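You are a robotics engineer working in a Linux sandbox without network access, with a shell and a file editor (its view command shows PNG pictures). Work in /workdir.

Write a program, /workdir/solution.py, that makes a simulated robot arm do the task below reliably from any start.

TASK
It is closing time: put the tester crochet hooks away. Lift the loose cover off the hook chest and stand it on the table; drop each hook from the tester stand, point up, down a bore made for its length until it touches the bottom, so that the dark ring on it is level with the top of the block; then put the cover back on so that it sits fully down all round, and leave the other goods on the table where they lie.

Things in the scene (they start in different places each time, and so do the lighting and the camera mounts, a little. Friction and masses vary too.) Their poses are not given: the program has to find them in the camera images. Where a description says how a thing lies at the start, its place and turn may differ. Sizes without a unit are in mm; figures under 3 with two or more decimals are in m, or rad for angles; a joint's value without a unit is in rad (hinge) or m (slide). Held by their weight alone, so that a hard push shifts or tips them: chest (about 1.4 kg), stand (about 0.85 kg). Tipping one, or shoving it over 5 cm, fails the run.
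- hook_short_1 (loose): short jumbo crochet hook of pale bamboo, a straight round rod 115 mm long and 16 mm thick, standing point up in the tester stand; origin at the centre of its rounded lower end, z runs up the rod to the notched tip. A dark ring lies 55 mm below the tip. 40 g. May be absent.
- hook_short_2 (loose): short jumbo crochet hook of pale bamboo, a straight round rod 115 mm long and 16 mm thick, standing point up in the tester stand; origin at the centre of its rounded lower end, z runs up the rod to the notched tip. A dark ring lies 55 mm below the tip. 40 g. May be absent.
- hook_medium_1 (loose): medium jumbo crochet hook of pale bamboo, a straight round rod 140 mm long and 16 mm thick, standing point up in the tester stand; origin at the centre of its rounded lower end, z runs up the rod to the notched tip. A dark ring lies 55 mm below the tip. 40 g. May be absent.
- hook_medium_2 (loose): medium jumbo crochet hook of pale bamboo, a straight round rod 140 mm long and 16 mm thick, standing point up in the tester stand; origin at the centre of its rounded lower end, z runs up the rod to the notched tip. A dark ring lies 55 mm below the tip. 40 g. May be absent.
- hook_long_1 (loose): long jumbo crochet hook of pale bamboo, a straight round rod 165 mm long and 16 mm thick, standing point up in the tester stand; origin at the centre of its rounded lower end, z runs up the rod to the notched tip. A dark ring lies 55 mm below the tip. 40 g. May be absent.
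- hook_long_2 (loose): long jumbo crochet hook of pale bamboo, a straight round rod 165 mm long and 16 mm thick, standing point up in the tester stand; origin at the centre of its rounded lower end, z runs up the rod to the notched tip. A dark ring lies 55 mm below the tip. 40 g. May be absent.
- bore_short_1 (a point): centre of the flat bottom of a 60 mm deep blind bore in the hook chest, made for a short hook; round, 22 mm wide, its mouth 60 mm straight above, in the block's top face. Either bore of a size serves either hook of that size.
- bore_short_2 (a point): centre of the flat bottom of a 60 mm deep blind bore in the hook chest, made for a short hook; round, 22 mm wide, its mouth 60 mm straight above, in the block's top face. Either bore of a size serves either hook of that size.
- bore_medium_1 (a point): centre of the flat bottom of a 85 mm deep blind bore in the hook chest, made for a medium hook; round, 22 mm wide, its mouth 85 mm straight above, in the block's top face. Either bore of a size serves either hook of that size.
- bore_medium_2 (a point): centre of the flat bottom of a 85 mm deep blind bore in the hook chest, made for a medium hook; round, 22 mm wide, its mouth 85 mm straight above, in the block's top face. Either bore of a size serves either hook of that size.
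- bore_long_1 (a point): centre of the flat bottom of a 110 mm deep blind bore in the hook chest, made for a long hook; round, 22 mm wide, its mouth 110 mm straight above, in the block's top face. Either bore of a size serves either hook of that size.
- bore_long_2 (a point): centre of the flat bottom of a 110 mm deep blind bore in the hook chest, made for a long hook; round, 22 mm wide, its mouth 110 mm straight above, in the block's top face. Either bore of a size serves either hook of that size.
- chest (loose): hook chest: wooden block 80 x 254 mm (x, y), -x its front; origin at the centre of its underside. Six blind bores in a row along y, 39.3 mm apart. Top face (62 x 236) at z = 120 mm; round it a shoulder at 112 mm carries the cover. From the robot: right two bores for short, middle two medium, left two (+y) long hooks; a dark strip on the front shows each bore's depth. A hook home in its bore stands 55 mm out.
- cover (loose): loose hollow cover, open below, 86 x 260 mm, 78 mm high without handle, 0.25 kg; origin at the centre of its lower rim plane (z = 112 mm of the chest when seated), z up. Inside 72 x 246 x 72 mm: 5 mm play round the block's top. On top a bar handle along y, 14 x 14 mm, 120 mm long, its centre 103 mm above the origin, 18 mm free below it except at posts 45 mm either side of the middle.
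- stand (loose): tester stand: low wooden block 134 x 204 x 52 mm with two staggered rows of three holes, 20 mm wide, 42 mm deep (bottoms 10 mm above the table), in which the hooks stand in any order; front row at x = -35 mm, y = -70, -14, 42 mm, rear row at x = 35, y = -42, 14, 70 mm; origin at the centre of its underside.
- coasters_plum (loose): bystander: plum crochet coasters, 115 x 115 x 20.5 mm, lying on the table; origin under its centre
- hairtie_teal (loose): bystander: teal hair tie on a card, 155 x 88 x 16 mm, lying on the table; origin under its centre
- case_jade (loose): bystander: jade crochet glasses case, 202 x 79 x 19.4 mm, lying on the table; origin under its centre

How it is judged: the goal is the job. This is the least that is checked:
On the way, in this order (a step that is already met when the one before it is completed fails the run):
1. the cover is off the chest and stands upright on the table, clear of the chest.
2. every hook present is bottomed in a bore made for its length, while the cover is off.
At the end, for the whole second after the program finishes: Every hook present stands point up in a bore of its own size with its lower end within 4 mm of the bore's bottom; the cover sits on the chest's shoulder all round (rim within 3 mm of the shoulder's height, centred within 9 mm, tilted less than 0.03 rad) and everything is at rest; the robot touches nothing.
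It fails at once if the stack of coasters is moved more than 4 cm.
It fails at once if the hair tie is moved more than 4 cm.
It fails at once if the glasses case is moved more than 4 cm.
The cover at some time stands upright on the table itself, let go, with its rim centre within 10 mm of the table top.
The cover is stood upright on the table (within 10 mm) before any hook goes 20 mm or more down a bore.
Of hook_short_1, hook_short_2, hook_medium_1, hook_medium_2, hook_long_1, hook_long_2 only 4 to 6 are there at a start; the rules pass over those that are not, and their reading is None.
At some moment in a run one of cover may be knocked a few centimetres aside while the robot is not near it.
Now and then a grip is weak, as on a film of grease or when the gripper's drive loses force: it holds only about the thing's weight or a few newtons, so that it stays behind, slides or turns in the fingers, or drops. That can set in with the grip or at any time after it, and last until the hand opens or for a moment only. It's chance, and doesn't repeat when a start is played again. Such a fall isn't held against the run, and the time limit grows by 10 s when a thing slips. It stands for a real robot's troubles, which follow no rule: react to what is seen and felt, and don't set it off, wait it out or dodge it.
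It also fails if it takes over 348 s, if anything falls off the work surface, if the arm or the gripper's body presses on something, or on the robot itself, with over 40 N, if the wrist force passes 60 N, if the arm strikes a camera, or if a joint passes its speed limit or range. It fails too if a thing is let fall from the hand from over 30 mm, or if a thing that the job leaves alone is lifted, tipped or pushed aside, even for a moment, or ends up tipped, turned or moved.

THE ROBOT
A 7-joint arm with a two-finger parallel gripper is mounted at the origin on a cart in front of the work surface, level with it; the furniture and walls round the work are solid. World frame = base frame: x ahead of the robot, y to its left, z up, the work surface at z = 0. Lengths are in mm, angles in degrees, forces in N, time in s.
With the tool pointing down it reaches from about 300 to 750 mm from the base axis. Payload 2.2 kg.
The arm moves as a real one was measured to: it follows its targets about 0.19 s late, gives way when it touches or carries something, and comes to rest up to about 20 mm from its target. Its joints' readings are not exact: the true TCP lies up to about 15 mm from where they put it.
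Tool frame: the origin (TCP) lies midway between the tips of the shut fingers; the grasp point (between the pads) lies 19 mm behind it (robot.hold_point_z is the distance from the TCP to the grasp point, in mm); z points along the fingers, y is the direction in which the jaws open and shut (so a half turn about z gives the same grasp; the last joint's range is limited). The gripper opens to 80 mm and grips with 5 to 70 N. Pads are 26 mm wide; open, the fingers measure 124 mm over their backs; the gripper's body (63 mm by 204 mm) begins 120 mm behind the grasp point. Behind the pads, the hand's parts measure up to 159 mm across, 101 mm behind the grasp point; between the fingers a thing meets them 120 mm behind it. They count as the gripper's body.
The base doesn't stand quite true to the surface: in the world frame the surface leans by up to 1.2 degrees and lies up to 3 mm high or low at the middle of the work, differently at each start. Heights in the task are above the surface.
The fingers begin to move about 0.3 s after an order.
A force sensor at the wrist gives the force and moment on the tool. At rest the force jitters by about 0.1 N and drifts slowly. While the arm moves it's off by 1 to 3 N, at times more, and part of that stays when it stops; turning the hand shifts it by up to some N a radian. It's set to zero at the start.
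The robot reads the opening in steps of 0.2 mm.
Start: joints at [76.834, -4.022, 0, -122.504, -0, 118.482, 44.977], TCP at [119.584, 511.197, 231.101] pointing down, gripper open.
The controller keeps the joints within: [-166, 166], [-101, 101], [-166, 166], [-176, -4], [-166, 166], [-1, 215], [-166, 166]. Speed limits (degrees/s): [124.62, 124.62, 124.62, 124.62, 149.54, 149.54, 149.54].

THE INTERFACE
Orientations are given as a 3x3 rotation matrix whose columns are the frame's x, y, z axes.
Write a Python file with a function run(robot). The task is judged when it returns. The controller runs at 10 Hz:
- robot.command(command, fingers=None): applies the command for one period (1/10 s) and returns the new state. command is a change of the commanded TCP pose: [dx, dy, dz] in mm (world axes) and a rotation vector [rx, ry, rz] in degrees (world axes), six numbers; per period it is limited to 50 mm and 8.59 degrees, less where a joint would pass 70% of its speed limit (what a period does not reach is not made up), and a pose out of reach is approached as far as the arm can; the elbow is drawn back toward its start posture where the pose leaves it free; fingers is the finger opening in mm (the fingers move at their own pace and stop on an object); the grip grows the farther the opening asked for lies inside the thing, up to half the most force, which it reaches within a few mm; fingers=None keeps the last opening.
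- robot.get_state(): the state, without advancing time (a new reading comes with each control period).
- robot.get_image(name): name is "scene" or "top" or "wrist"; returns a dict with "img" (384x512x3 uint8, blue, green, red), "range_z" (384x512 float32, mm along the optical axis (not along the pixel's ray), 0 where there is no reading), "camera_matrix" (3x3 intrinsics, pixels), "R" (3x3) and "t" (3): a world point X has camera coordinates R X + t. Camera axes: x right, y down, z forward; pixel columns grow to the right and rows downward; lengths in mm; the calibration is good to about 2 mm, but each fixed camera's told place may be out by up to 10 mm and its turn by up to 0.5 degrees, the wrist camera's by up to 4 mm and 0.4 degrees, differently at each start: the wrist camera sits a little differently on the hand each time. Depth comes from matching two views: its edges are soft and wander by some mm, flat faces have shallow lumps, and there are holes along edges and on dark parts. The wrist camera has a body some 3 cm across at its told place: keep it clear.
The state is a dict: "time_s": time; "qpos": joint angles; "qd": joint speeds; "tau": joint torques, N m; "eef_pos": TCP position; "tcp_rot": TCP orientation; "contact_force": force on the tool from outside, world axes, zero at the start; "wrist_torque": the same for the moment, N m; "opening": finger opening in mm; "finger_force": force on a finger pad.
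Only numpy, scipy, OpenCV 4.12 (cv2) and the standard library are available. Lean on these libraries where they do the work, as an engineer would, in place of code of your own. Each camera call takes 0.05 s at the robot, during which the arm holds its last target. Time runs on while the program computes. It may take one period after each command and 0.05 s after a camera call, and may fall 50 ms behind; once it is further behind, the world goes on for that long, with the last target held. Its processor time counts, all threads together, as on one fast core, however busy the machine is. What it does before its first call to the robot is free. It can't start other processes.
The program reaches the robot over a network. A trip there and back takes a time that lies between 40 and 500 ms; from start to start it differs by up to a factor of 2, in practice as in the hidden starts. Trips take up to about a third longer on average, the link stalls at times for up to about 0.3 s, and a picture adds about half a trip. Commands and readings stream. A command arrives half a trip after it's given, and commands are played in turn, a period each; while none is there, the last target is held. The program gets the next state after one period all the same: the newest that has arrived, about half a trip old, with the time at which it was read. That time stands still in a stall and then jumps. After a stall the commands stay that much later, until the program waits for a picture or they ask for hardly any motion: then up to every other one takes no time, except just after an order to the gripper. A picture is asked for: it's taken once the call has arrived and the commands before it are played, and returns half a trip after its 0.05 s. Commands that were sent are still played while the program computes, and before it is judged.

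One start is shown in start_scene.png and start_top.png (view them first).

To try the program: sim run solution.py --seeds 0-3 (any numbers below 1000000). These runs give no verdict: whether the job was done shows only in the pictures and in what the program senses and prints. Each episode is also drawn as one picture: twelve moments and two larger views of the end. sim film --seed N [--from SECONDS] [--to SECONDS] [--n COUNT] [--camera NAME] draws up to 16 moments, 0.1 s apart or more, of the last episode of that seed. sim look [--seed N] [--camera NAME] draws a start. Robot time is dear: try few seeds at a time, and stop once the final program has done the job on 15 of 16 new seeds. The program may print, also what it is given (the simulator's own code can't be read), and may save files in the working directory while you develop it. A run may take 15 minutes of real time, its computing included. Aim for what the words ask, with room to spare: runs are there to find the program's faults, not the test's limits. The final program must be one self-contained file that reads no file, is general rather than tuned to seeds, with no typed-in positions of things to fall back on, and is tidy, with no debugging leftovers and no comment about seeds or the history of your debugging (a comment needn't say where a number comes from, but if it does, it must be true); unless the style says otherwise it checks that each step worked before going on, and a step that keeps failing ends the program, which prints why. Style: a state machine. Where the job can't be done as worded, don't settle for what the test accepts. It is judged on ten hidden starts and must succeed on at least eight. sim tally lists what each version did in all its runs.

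View /workdir/start_scene.png

View /workdir/start_top.png

```bash
cd /workdir; ls -la; sim --help; sim run --help; sim look --help; sim film --help; nproc; python3 -c "import cv2,scipy,numpy;print(cv2.__version__,scipy.__version__,numpy.__version__)"
```

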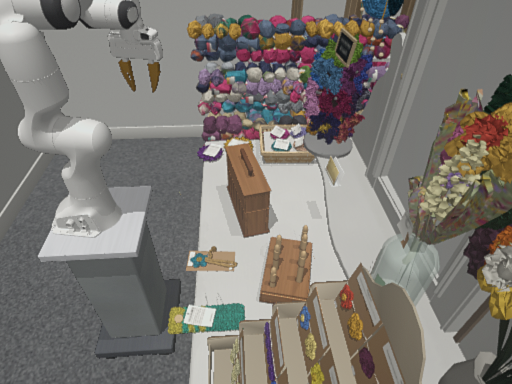

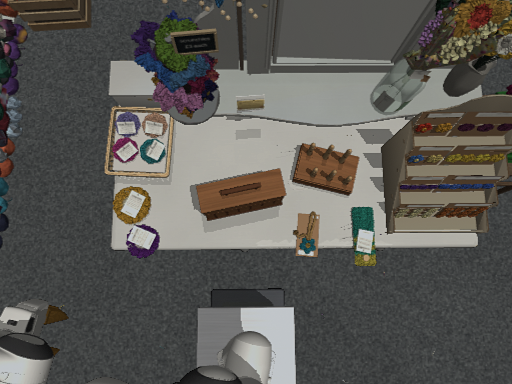

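```text
total 584
drwxr-xr-x  3 agent agent   4096 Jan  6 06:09 .
drwxr-xr-x 23 root  root    4096 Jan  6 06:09 ..
drwxr-xr-x  2 agent agent   4096 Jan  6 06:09 pics
-rw-r--r--  1 agent agent 294417 Jan  1  1970 start_scene.png
-rw-r--r--  1 agent agent 290637 Jan  1  1970 start_top.png
usage: sim [-h] {run,look,film,tally} ...

positional arguments:
  {run,look,film,tally}

options:
  -h, --help            show this help message and exit
usage: sim run [-h] [--seeds SEEDS] [--film] program

positional arguments:
  program

options:
  -h, --help     show this help message and exit
  --seeds SEEDS
  --film
usage: sim look [-h] [--seed SEED] [--camera CAMERA]

options:
  -h, --help       show this help message and exit
  --seed SEED
  --camera CAMERA
usage: sim film [-h] [--seed SEED] [--from START] [--to STOP] [--n N]
                [--camera CAMERA]

options:
  -h, --help       show this help message and exit
  --seed SEED
  --from START
  --to STOP
  --n N
  --camera CAMERA
4
4.12.0 1.16.1 2.3.5
```

```bash
cd /workdir; for s in 1 2 3 4; do sim look --seed $s --camera top; done; sim look --seed 1 --camera wrist; ls pics
mkdir -p d; cat > cap0.py <<'E'
import numpy as np, pickle, time
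def run(robot):
    s=robot.get_state(); print(s, robot.hold_point_z, [a for a in dir(robot) if not a.startswith('_')])
    out={'s':s}
    for n in ('top','scene','wrist'):
        out[n]=robot.get_image(n); print(n,{k:v for k,v in out[n].items() if k not in('img','range_z')}, robot.get_state()['time_s'])
    pickle.dump(out,open('d/start_%d.pkl'%(time.time()*1000%1e9),'wb'))
E
sim run cap0.py --seeds 0-7; ls d
```

```text
picture: /workdir/pics/look_1.png
picture: /workdir/pics/look_2.png
picture: /workdir/pics/look_3.png
picture: /workdir/pics/look_4.png
picture: /workdir/pics/look_5.png
look_1.png
look_2.png
look_3.png
look_4.png
look_5.png
seed 0: ran (1.97 s)
  peaks (forces smoothed over 0.04 s; joint_speed as a share of its limit): {'wrist_N': 0.03, 'joint_speed': 0.0}
  printed:
    {'time_s': 0.0, 'qpos': array([ 7.68328754e+01, -3.84854542e+00,  1.46849823e-03, -1.22593430e+02,
           -9.04041047e-06,  1.18462452e+02,  4.49786422e+01]), 'qd': array([-0.1274655 , -0.06038105, -0.10256799, -0.00246532,  0.06229173,
            0.23794368,  0.0160866 ]), 'tau': array([ -0.11317345, -28.5410641 ,  -0.14891918,  23.05769227,
             0.55373974,   2.48025846,   0.10247561]), 'eef_pos': array([119.33170168, 510.1474996 , 228.75863142]), 'tcp_rot': array([[ 2.27789206e-01,  9.73709824e-01, -1.12093618e-03],
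           [ 9.73697992e-01, -2.27791964e-01, -4.80021481e-03],
           [-4.92935657e-03,  1.98381637e-06, -9.99987851e-01]]), 'contact_force': array([0., 0., 0.]), 'wrist_torque': array([-0.00320847, -0.00207535, -0.00482604]), 'finger_force': 0.0, 'opening': 80.433} 18.9 ['Unreachable', 'command', 'get_image', 'get_state', 'hold_point_z']
    top {'camera_matrix': array([[402.41577533,   0.        , 255.25089253],
           [  0.        , 402.41577533, 190.40287934],
           [  0.        ,   0.        ,   1.        ]]), 'R': array([[-2.63731003e-04, -9.99959237e-01, -9.02527417e-03],
           [-9.82548122e-01,  1.93789462e-03, -1.85998474e-01],
           [ 1.86008382e-01,  8.81871262e-03, -9.82508581e-01]]), 't': array([ -20.68108759,  548.33670666, 1309.30100667])} 0.1667
    scene {'camera_matrix': array([[339.3713916 ,   0.        , 255.57964063],
           [  0.        , 339.3713916 , 190.30831457],
           [  0.        ,   0.        ,   1.        ]]), 'R': array([[ 0.99486474, -0.09749335, -0.02718833],
           [-0.08512443, -0.66064788, -0.74585401],
           [ 0.05475389,  0.74433825, -0.66555434]]), 't': array([-509.15249478,   85.92194532, 1178.02457239])} 0.3833
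    wrist {'camera_matrix': array([[297.43722712,   0.        , 253.49025761],
           [  0.        , 297.43722712, 189.65020352],
           [  0.        ,   0.        ,   1.        ]]), 'R': array([[ 9.73722685e-01, -2.27736980e-01,  3.66774160e-05],
           [-2.21696348e-01, -9.47858209e-01,  2.28944414e-01],
           [-5.21043446e-02, -2.22936501e-01, -9.73439497e-01]]), 't': array([-12.6937982 , 480.29765873, 537.26720629])} 0.6
seed 1: ran (1.87 s)
  peaks (forces smoothed over 0.04 s; joint_speed as a share of its limit): {'wrist_N': 0.07, 'joint_speed': 0.0}
  printed:
    {'time_s': 0.0, 'qpos': array([ 7.68337943e+01, -3.84475020e+00,  1.83372502e-04, -1.22592519e+02,
            2.54815247e-04,  1.18465467e+02,  4.49767975e+01]), 'qd': array([-0.11755331, -0.01122586,  0.13961106,  0.15134021,  0.11733277,
            0.06127731,  0.04435841]), 'tau': array([ -0.48908972, -28.09478266,  -0.53078691,  23.21048996,
             0.58295216,   2.53012074,   0.10238434]), 'eef_pos': array([119.33745532, 510.16289902, 228.73583068]), 'tcp_rot': array([[ 2.27766166e-01,  9.73715208e-01, -1.12585708e-03],
           [ 9.73703393e-01, -2.27768948e-01, -4.79672984e-03],
           [-4.92708408e-03, -3.71809362e-06, -9.99987862e-01]]), 'contact_force': array([0., 0., 0.]), 'wrist_torque': array([ 0.00476239, -0.01089612,  0.00322373]), 'finger_force': 0.0, 'opening': 80.433} 18.9 ['Unreachable', 'command', 'get_image', 'get_state', 'hold_point_z']
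    top {'camera_matrix': array([[402.41577533,   0.        , 255.25089253],
           [  0.        , 402.41577533, 190.40287934],
           [  0.        ,   0.        ,   1.        ]]), 'R': array([[-0.01889194, -0.99981857,  0.00243227],
           [-0.98907622,  0.01833315, -0.14626044],
           [ 0.14618932, -0.00516884, -0.98924313]]), 't': array([ -22.95994737,  511.49448152, 1320.62091547])} 0.1417
    scene {'camera_matrix': array([[339.3713916 ,   0.        , 255.57964063],
           [  0.        , 339.3713916 , 190.30831457],
           [  0.        ,   0.        ,   1.        ]]), 'R': array([[ 0.99454081, -0.10296191, -0.01695338],
           [-0.08221493, -0.67312586, -0.73494373],
           [ 0.06425945,  0.73232535, -0.67791615]]), 't': array([-550.47249617,   92.45898611, 1154.5008615 ])} 0.3333
    wrist {'camera_matrix': array([[297.43722712,   0.        , 253.49025761],
           [  0.        , 297.43722712, 189.65020352],
           [  0.        ,   0.        ,   1.        ]]), 'R': array([[ 9.73722723e-01, -2.27736816e-01,  3.68132125e-05],
           [-2.21695717e-01, -9.47856090e-01,  2.28953799e-01],
           [-5.21063157e-02, -2.22945678e-01, -9.73437289e-01]]), 't': array([-12.69113115, 480.30713729, 537.26756024])} 0.5167
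seed 2: ran (2.05 s)
  peaks (forces smoothed over 0.04 s; joint_speed as a share of its limit): {'wrist_N': 0.03, 'joint_speed': 0.0}
  printed:
    {'time_s': 0.0, 'qpos': array([ 7.68350419e+01, -3.84828475e+00,  7.73063265e-04, -1.22593865e+02,
           -7.63332279e-04,  1.18465461e+02,  4.49774207e+01]), 'qd': array([ 0.08827462,  0.05940021,  0.10197011, -0.08970947,  0.07295123,
            0.05346007,  0.01874099]), 'tau': array([-2.19604291e-02, -2.86296300e+01, -9.06036158e-02,  2.30313246e+01,
            5.65146490e-01,  2.47463149e+00,  6.15854593e-02]), 'eef_pos': array([119.32438669, 510.16227756, 228.75727482]), 'tcp_rot': array([[ 2.27737354e-01,  9.73721975e-01, -1.10114073e-03],
           [ 9.73710324e-01, -2.27740015e-01, -4.76337501e-03],
           [-4.88897673e-03,  1.26063203e-05, -9.99988049e-01]]), 'contact_force': array([0., 0., 0.]), 'wrist_torque': array([ 0.00119939,  0.0062573 , -0.00340796]), 'finger_force': 0.0, 'opening': 80.433} 18.9 ['Unreachable', 'command', 'get_image', 'get_state', 'hold_point_z']
    top {'camera_matrix': array([[402.41577533,   0.        , 255.25089253],
           [  0.        , 402.41577533, 190.40287934],
           [  0.        ,   0.        ,   1.        ]]), 'R': array([[-0.02956277, -0.99929492, -0.02314539],
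           [-0.9818943 ,  0.03336691, -0.18646776],
           [ 0.18710857,  0.01721382, -0.98218841]]), 't': array([ -15.2515962 ,  534.09330372, 1333.91387719])} 0.2417
    scene {'camera_matrix': array([[339.3713916 ,   0.        , 255.57964063],
           [  0.        , 339.3713916 , 190.30831457],
           [  0.        ,   0.        ,   1.        ]]), 'R': array([[ 0.99623537, -0.0863902 ,  0.00719938],
           [-0.05260107, -0.66841454, -0.74192663],
           [ 0.06890736,  0.73875485, -0.67044242]]), 't': array([-519.57808516,   60.29329489, 1170.24137338])} 0.4667
    wrist {'camera_matrix': array([[297.43722712,   0.        , 253.49025761],
           [  0.        , 297.43722712, 189.65020352],
           [  0.        ,   0.        ,   1.        ]]), 'R': array([[ 9.73722587e-01, -2.27737396e-01,  3.67271562e-05],
           [-2.21696849e-01, -9.47858476e-01,  2.28942823e-01],
           [-5.21040301e-02, -2.22934940e-01, -9.73439871e-01]]), 't': array([-12.68922924, 480.28649252, 537.27659588])} 0.6667
seed 3: ran (1.79 s)
  peaks (forces smoothed over 0.04 s; joint_speed as a share of its limit): {'wrist_N': 0.04, 'joint_speed': 0.0}
  printed:
    {'time_s': 0.0, 'qpos': array([ 7.68328735e+01, -3.84755368e+00, -9.42911941e-04, -1.22593432e+02,
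            1.50265341e-03,  1.18464465e+02,  4.49777119e+01]), 'qd': array([ 0.02339283,  0.08741843, -0.00096418, -0.06546683, -0.00844213,
           -0.06448761,  0.01457323]), 'tau': array([  0.51053801, -28.5021075 ,   0.4524444 ,  23.02519189,
             0.57798509,   2.50518808,   0.10760481]), 'eef_pos': array([119.3489654 , 510.1528701 , 228.75257862]), 'tcp_rot': array([[ 2.27826568e-01,  9.73701058e-01, -1.14242400e-03],
           [ 9.73689340e-01, -2.27829431e-01, -4.77693463e-03],
           [-4.91158411e-03, -2.40534527e-05, -9.99987938e-01]]), 'contact_force': array([0., 0., 0.]), 'wrist_torque': array([-0.00316958, -0.00440628, -0.00673797]), 'finger_force': 0.0, 'opening': 80.433} 18.9 ['Unreachable', 'command', 'get_image', 'get_state', 'hold_point_z']
    top {'camera_matrix': array([[402.41577533,   0.        , 255.25089253],
           [  0.        , 402.41577533, 190.40287934],
           [  0.        ,   0.        ,   1.        ]]), 'R': array([[-0.01206534, -0.99989018, -0.00860573],
           [-0.98190174,  0.01347418, -0.18891116],
           [ 0.18900637,  0.0061707 , -0.98195647]]), 't': array([ -29.45513356,  526.14591999, 1322.49845934])} 0.125
    scene {'camera_matrix': array([[339.3713916 ,   0.        , 255.57964063],
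           [  0.        , 339.3713916 , 190.30831457],
           [  0.        ,   0.        ,   1.        ]]), 'R': array([[ 0.997321  , -0.06157684,  0.03948575],
           [-0.01207985, -0.67102613, -0.74133529],
           [ 0.07214505,  0.73887227, -0.66997229]]), 't': array([-521.56010627,   58.77444382, 1159.97440553])} 0.3
    wrist {'camera_matrix': array([[297.43722712,   0.        , 253.49025761],
           [  0.        , 297.43722712, 189.65020352],
           [  0.        ,   0.        ,   1.        ]]), 'R': array([[ 9.73714450e-01, -2.27772187e-01,  3.56473161e-05],
           [-2.21730356e-01, -9.47850100e-01,  2.28945052e-01],
           [-5.21135269e-02, -2.22935010e-01, -9.73439347e-01]]), 't': array([-12.69216857, 480.29664263, 537.26897434])} 0.4583
seed 4: ran (1.91 s)
  peaks (forces smoothed over 0.04 s; joint_speed as a share of its limit): {'wrist_N': 0.03, 'joint_speed': 0.0}
  printed:
    {'time_s': 0.0, 'qpos': array([ 7.68340224e+01, -3.84443975e+00,  5.15211836e-04, -1.22590848e+02,
            4.41261291e-04,  1.18464922e+02,  4.49756943e+01]), 'qd': array([-0.04019441, -0.03410764, -0.05937422,  0.04244737,  0.05921926,
           -0.02716284, -0.00892145]), 'tau': array([ -0.33680913, -28.12879403,  -0.42804262,  23.18284884,
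             0.5456928 ,   2.57071089,   0.05265794]), 'eef_pos': array([119.33379715, 510.17285549, 228.74567262]), 'tcp_rot': array([[ 2.27739443e-01,  9.73721459e-01, -1.12497397e-03],
           [ 9.73709716e-01, -2.27742221e-01, -4.78231033e-03],
           [-4.91284226e-03, -6.27739021e-06, -9.99987932e-01]]), 'contact_force': array([0., 0., 0.]), 'wrist_torque': array([ 0.01251522, -0.00898895,  0.01343992]), 'finger_force': 0.0, 'opening': 80.433} 18.9 ['Unreachable', 'command', 'get_image', 'get_state', 'hold_point_z']
    top {'camera_matrix': array([[402.41577533,   0.        , 255.25089253],
           [  0.        , 402.41577533, 190.40287934],
           [  0.        ,   0.        ,   1.        ]]), 'R': array([[-0.03504943, -0.99936454,  0.00648551],
           [-0.98366487,  0.03335085, -0.17689303],
           [ 0.17656433, -0.01257957, -0.98420871]]), 't': array([ -22.64201654,  548.28910828, 1301.55328254])} 0.1667
    scene {'camera_matrix': array([[339.3713916 ,   0.        , 255.57964063],
           [  0.        , 339.3713916 , 190.30831457],
           [  0.        ,   0.        ,   1.        ]]), 'R': array([[ 0.99615414, -0.08684961, -0.01157922],
           [-0.06923184, -0.69921271, -0.71155361],
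           [ 0.05370181,  0.70961872, -0.70253639]]), 't': array([-530.62509117,   70.70613051, 1177.49622203])} 0.375
    wrist {'camera_matrix': array([[297.43722712,   0.        , 253.49025761],
           [  0.        , 297.43722712, 189.65020352],
           [  0.        ,   0.        ,   1.        ]]), 'R': array([[ 9.73722643e-01, -2.27737159e-01,  3.68172215e-05],
           [-2.21696001e-01, -9.47855797e-01,  2.28954737e-01],
           [-5.21066040e-02, -2.22946574e-01, -9.73437069e-01]]), 't': array([-12.69043517, 480.31009823, 537.2681097 ])} 0.5667
seed 5: ran (2.07 s)
  peaks (forces smoothed over 0.04 s; joint_speed as a share of its limit): {'wrist_N': 0.04, 'joint_speed': 0.0}
  printed:
    {'time_s': 0.0, 'qpos': array([ 7.68342212e+01, -3.84973751e+00,  2.70110905e-04, -1.22595666e+02,
            6.34477182e-04,  1.18462866e+02,  4.49754196e+01]), 'qd': array([-0.06180175, -0.13929149,  0.04213707, -0.03053722,  0.0465137 ,
           -0.16041419, -0.07686089]), 'tau': array([ -0.11625531, -28.72872764,  -0.18133841,  22.96164745,
             0.53629475,   2.46001146,   0.11813651]), 'eef_pos': array([119.32490945, 510.13659912, 228.75209388]), 'tcp_rot': array([[ 2.27737083e-01,  9.73722000e-01, -1.13440935e-03],
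           [ 9.73710128e-01, -2.27739908e-01, -4.80835613e-03],
           [-4.94035243e-03, -9.54487332e-06, -9.99987796e-01]]), 'contact_force': array([0., 0., 0.]), 'wrist_torque': array([-0.00105768,  0.00283108,  0.00453824]), 'finger_force': 0.0, 'opening': 80.433} 18.9 ['Unreachable', 'command', 'get_image', 'get_state', 'hold_point_z']
    top {'camera_matrix': array([[402.41577533,   0.        , 255.25089253],
           [  0.        , 402.41577533, 190.40287934],
           [  0.        ,   0.        ,   1.        ]]), 'R': array([[-0.0222967 , -0.99961321, -0.01662213],
           [-0.98075747,  0.02509558, -0.19361041],
           [ 0.19395267,  0.0119854 , -0.98093767]]), 't': array([ -24.71639941,  536.56625566, 1324.61542317])} 0.1167
    scene {'camera_matrix': array([[339.3713916 ,   0.        , 255.57964063],
           [  0.        , 339.3713916 , 190.30831457],
           [  0.        ,   0.        ,   1.        ]]), 'R': array([[ 0.99268122, -0.11979602, -0.01526111],
           [-0.09025406, -0.65197664, -0.75284837],
           [ 0.08023836,  0.74871582, -0.65801704]]), 't': array([-543.38883549,  112.44110864, 1138.91727283])} 0.5083
    wrist {'camera_matrix': array([[297.43722712,   0.        , 253.49025761],
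           [  0.        , 297.43722712, 189.65020352],
           [  0.        ,   0.        ,   1.        ]]), 'R': array([[ 9.73722617e-01, -2.27737267e-01,  3.68427616e-05],
           [-2.21696805e-01, -9.47858734e-01,  2.28941797e-01],
           [-5.21036575e-02, -2.22933974e-01, -9.73440112e-01]]), 't': array([-12.69116467, 480.28492572, 537.27462481])} 0.725
seed 6: ran (1.77 s)
  peaks (forces smoothed over 0.04 s; joint_speed as a share of its limit): {'wrist_N': 0.03, 'joint_speed': 0.0}
  printed:
    {'time_s': 0.0, 'qpos': array([ 7.68327884e+01, -3.84686416e+00,  2.34668480e-04, -1.22592867e+02,
           -1.06327919e-03,  1.18465968e+02,  4.49770315e+01]), 'qd': array([ 0.00277506, -0.05296148, -0.0342714 ,  0.05911471,  0.04210217,
           -0.03164276, -0.00083706]), 'tau': array([ -0.40923429, -28.22723189,  -0.50584454,  23.13792651,
             0.51747597,   2.52626749,   0.07614403]), 'eef_pos': array([119.35208473, 510.16358975, 228.75311016]), 'tcp_rot': array([[ 2.27775735e-01,  9.73713002e-01, -1.09717004e-03],
           [ 9.73701354e-01, -2.27778377e-01, -4.76279072e-03],
           [-4.88750287e-03,  1.65322011e-05, -9.99988056e-01]]), 'contact_force': array([0., 0., 0.]), 'wrist_torque': array([0.00550599, 0.00200369, 0.00255372]), 'finger_force': 0.0, 'opening': 80.433} 18.9 ['Unreachable', 'command', 'get_image', 'get_state', 'hold_point_z']
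    top {'camera_matrix': array([[402.41577533,   0.        , 255.25089253],
           [  0.        , 402.41577533, 190.40287934],
           [  0.        ,   0.        ,   1.        ]]), 'R': array([[ 0.02513451, -0.9996812 , -0.00239977],
           [-0.98588271, -0.02438993, -0.16565146],
           [ 0.16554012,  0.00652946, -0.98618144]]), 't': array([ -56.5539078 ,  523.05112764, 1345.3780057 ])} 0.1333
    scene {'camera_matrix': array([[339.3713916 ,   0.        , 255.57964063],
           [  0.        , 339.3713916 , 190.30831457],
           [  0.        ,   0.        ,   1.        ]]), 'R': array([[ 0.99488595, -0.09730404, -0.02709   ],
           [-0.08621784, -0.6784077 , -0.72960913],
           [ 0.05261585,  0.72821351, -0.68332763]]), 't': array([-535.14082043,  108.6831913 , 1172.48125217])} 0.2833
    wrist {'camera_matrix': array([[297.43722712,   0.        , 253.49025761],
           [  0.        , 297.43722712, 189.65020352],
           [  0.        ,   0.        ,   1.        ]]), 'R': array([[ 9.73722658e-01, -2.27737094e-01,  3.67008469e-05],
           [-2.21696189e-01, -9.47857005e-01,  2.28949553e-01],
           [-5.21055188e-02, -2.22941504e-01, -9.73438288e-01]]), 't': array([-12.69149679, 480.30441513, 537.26747553])} 0.4333
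seed 7: ran (1.88 s)
  peaks (forces smoothed over 0.04 s; joint_speed as a share of its limit): {'wrist_N': 0.04, 'joint_speed': 0.0}
  printed:
    {'time_s': 0.0, 'qpos': array([ 7.68331353e+01, -3.84892239e+00,  3.33096585e-05, -1.22596140e+02,
            4.56383320e-04,  1.18463110e+02,  4.49769765e+01]), 'qd': array([ 0.01324034, -0.00451221,  0.12803293, -0.09272121,  0.06089516,
            0.07481685, -0.05173015]), 'tau': array([  0.20368546, -28.74811376,   0.04206266,  23.04639799,
             0.54671186,   2.42311709,   0.10483761]), 'eef_pos': array([119.33652078, 510.13011238, 228.74117804]), 'tcp_rot': array([[ 2.27784547e-01,  9.73710896e-01, -1.13628697e-03],
           [ 9.73698933e-01, -2.27787381e-01, -4.82666001e-03],
           [-4.95860328e-03, -6.96284447e-06, -9.99987706e-01]]), 'contact_force': array([0., 0., 0.]), 'wrist_torque': array([-0.00672102,  0.00450097,  0.01219341]), 'finger_force': 0.0, 'opening': 80.433} 18.9 ['Unreachable', 'command', 'get_image', 'get_state', 'hold_point_z']
    top {'camera_matrix': array([[402.41577533,   0.        , 255.25089253],
           [  0.        , 402.41577533, 190.40287934],
           [  0.        ,   0.        ,   1.        ]]), 'R': array([[-0.0139536 , -0.99986663,  0.00848645],
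           [-0.98302501,  0.01216476, -0.18306789],
           [ 0.18294024, -0.01089684, -0.98306364]]), 't': array([ -50.33360492,  524.45979457, 1300.20410064])} 0.1583
    scene {'camera_matrix': array([[339.3713916 ,   0.        , 255.57964063],
           [  0.        , 339.3713916 , 190.30831457],
           [  0.        ,   0.        ,   1.        ]]), 'R': array([[ 0.99069366, -0.13594506, -0.00670916],
           [-0.09382393, -0.64636664, -0.75723658],
           [ 0.09860599,  0.75081895, -0.65310624]]), 't': array([-534.24251645,  104.37366372, 1143.70636776])} 0.3417
    wrist {'camera_matrix': array([[297.43722712,   0.        , 253.49025761],
           [  0.        , 297.43722712, 189.65020352],
           [  0.        ,   0.        ,   1.        ]]), 'R': array([[ 9.73722650e-01, -2.27737127e-01,  3.67604082e-05],
           [-2.21696680e-01, -9.47858898e-01,  2.28941240e-01],
           [-5.21035766e-02, -2.22933420e-01, -9.73440243e-01]]), 't': array([-12.68845158, 480.29486457, 537.27748075])} 0.5333
8 run
start_215798792.pkl
start_215798820.pkl
start_215798971.pkl
start_215800742.pkl
start_215805823.pkl
start_215808759.pkl
start_215808801.pkl
start_215810344.pkl
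```

```bash
cd /workdir; cat > v0.py <<'E'
import numpy as np, pickle, glob, cv2
def cloud(f):
    K=f['camera_matrix'];z=f['range_z'];v,u=np.mgrid[:384,:512]
    P=np.stack([(u-K[0,2])/K[0,0]*z,(v-K[1,2])/K[1,1]*z,z],-1)
    return (P-f['t'])@f['R']
if __name__=='__main__':
  ims=[];hs=[]
  for p in sorted(glob.glob('d/start*')):
    d=pickle.load(open(p,'rb'));f=d['top']
    ims.append(cv2.resize(f['img'][70:280,90:420],None,fx=2.4,fy=2.4,interpolation=cv2.INTER_CUBIC))
    W=cloud(f);h=cv2.applyColorMap(np.clip((W[...,2]+20)/260*255,0,255).astype(np.uint8),cv2.COLORMAP_TURBO);h[f['range_z']==0]=0
    hs.append(cv2.resize(h[70:280,90:420],None,fx=2.4,fy=2.4,interpolation=cv2.INTER_NEAREST))
  cv2.imwrite('a.png',np.vstack([np.hstack(ims[i:i+2]) for i in range(0,8,2)]))
  cv2.imwrite('b.png',np.vstack([np.hstack(hs[i:i+2]) for i in range(0,4,2)]))
  s=d['s'];f=d['wrist'];Rt=s['tcp_rot']
  print(Rt.T@(-f['R'].T@f['t']-s['eef_pos']),'\n',Rt.T@f['R'].T)
  for n in('top','scene'):print(-d[n]['R'].T@d[n]['t'])
E
python3 v0.py
```

View /workdir/a.png

View /workdir/b.png

View /workdir/pics/look_5.png

```text
[  65.72664617   12.64343828 -184.63577858] 
 [[ 5.13924644e-05 -9.74563505e-01 -2.24111519e-01]
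 [ 9.99999998e-01  4.02291030e-05  5.43776094e-05]
 [-4.39786282e-05 -2.24111521e-01  9.74563504e-01]]
[ 276.99511213  -42.53870017 1374.62228196]
[ 426.28711927 -863.88039415  822.41299861]
```

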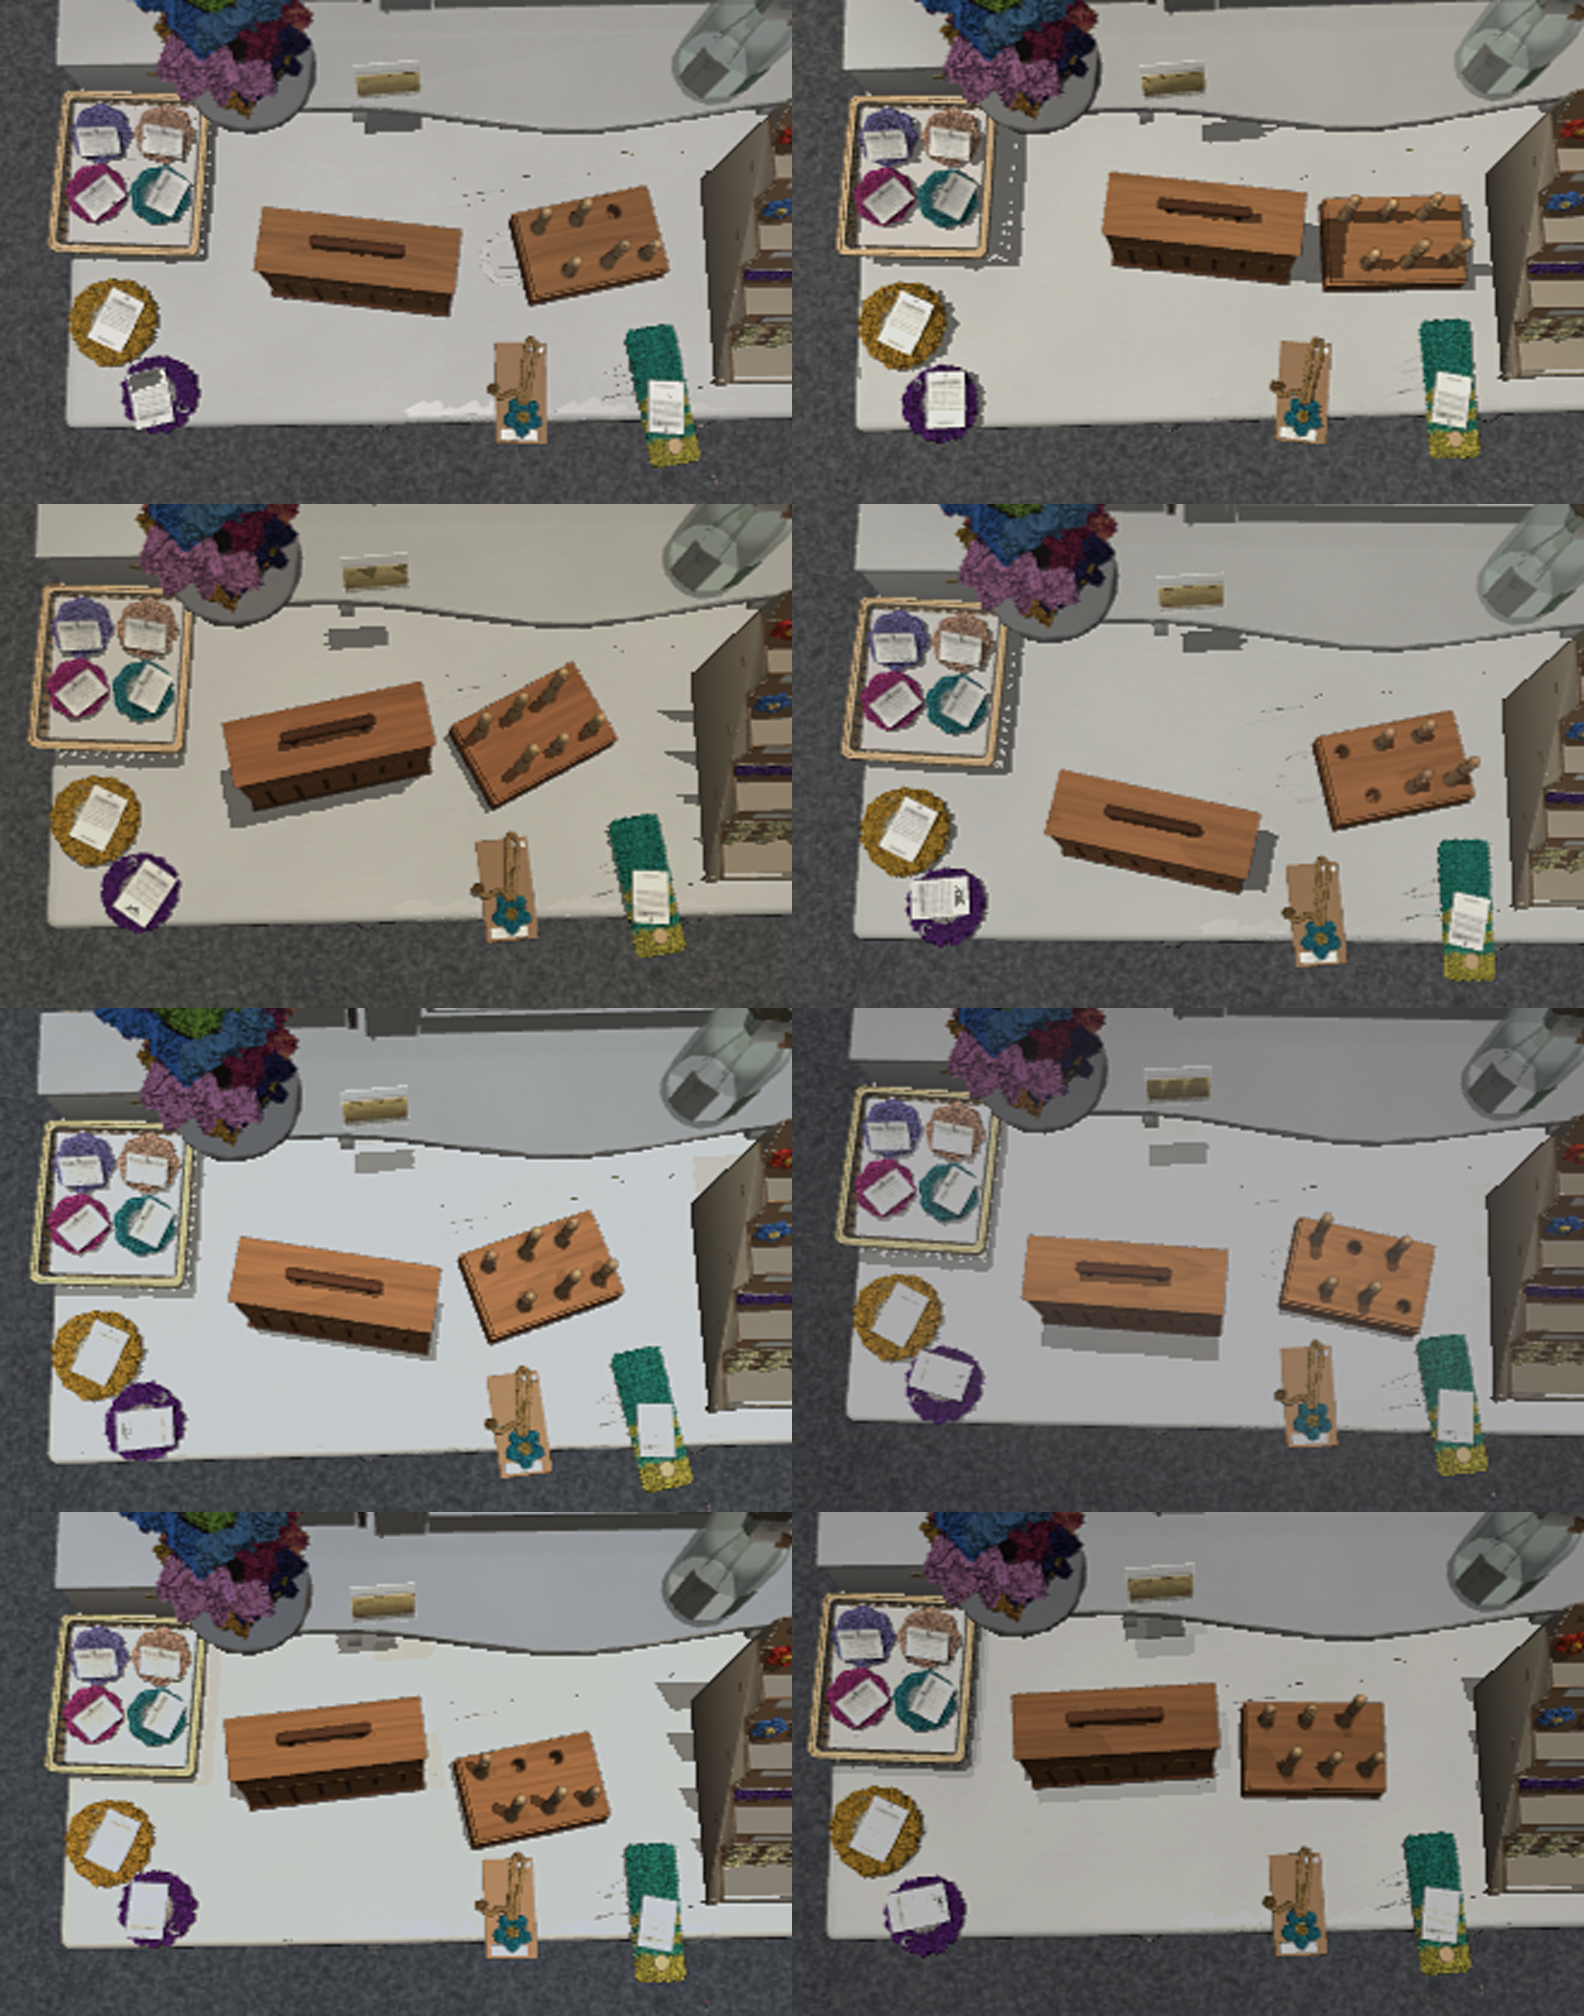

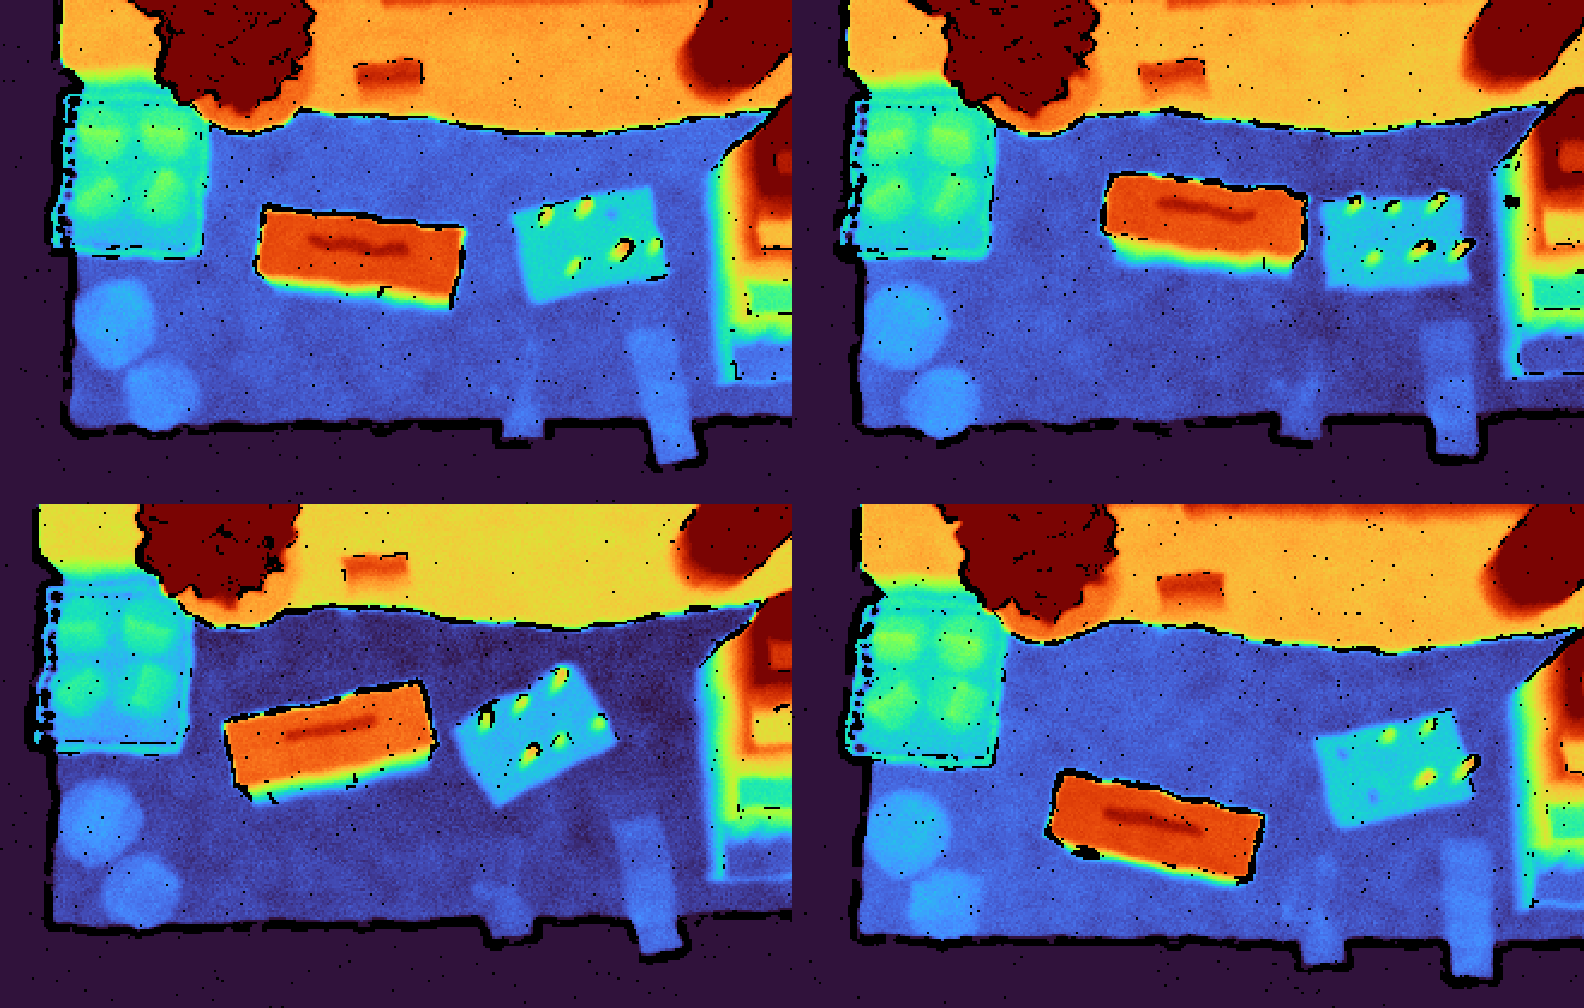

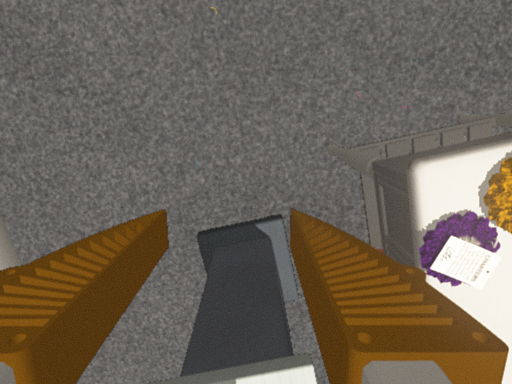

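```bash
cd /workdir; cat > v1.py <<'E'
from v0 import *
ims=[]
for p in sorted(glob.glob('d/start*'))[:4]:
    d=pickle.load(open(p,'rb'))
    H=np.full((350,700),-100.)
    for n in('top','scene'):
        W=cloud(d[n])[d[n]['range_z']>0]
        i=((950-W[:,0])/2).astype(int);j=((700-W[:,1])/2).astype(int);ok=(i>=0)&(i<350)&(j>=0)&(j<700)
        np.maximum.at(H,(i[ok],j[ok]),W[ok,2])
    H=cv2.dilate(H,np.ones((2,2)))
    h=cv2.applyColorMap(np.clip((H+20)/620*255,0,255).astype(np.uint8),cv2.COLORMAP_TURBO);h[H<-50]=0
    for x in range(300,950,100): cv2.line(h,(0,(950-x)//2),(700,(950-x)//2),(255,255,255));cv2.putText(h,str(x),(0,(950-x)//2),0,.4,(255,255,255))
    for y in range(-600,700,100): cv2.line(h,((700-y)//2,0),((700-y)//2,350),(255,255,255));cv2.putText(h,str(y),((700-y)//2,345),0,.4,(255,255,255))
    ims.append(h)
cv2.imwrite('a.png',np.vstack([np.hstack(ims[:2]),np.hstack(ims[2:])]))
cv2.imwrite('b.png',cv2.resize(d['scene']['img'],None,fx=2.5,fy=2.5,interpolation=cv2.INTER_CUBIC))
E
python3 v1.py
```

View /workdir/a.png

View /workdir/b.png

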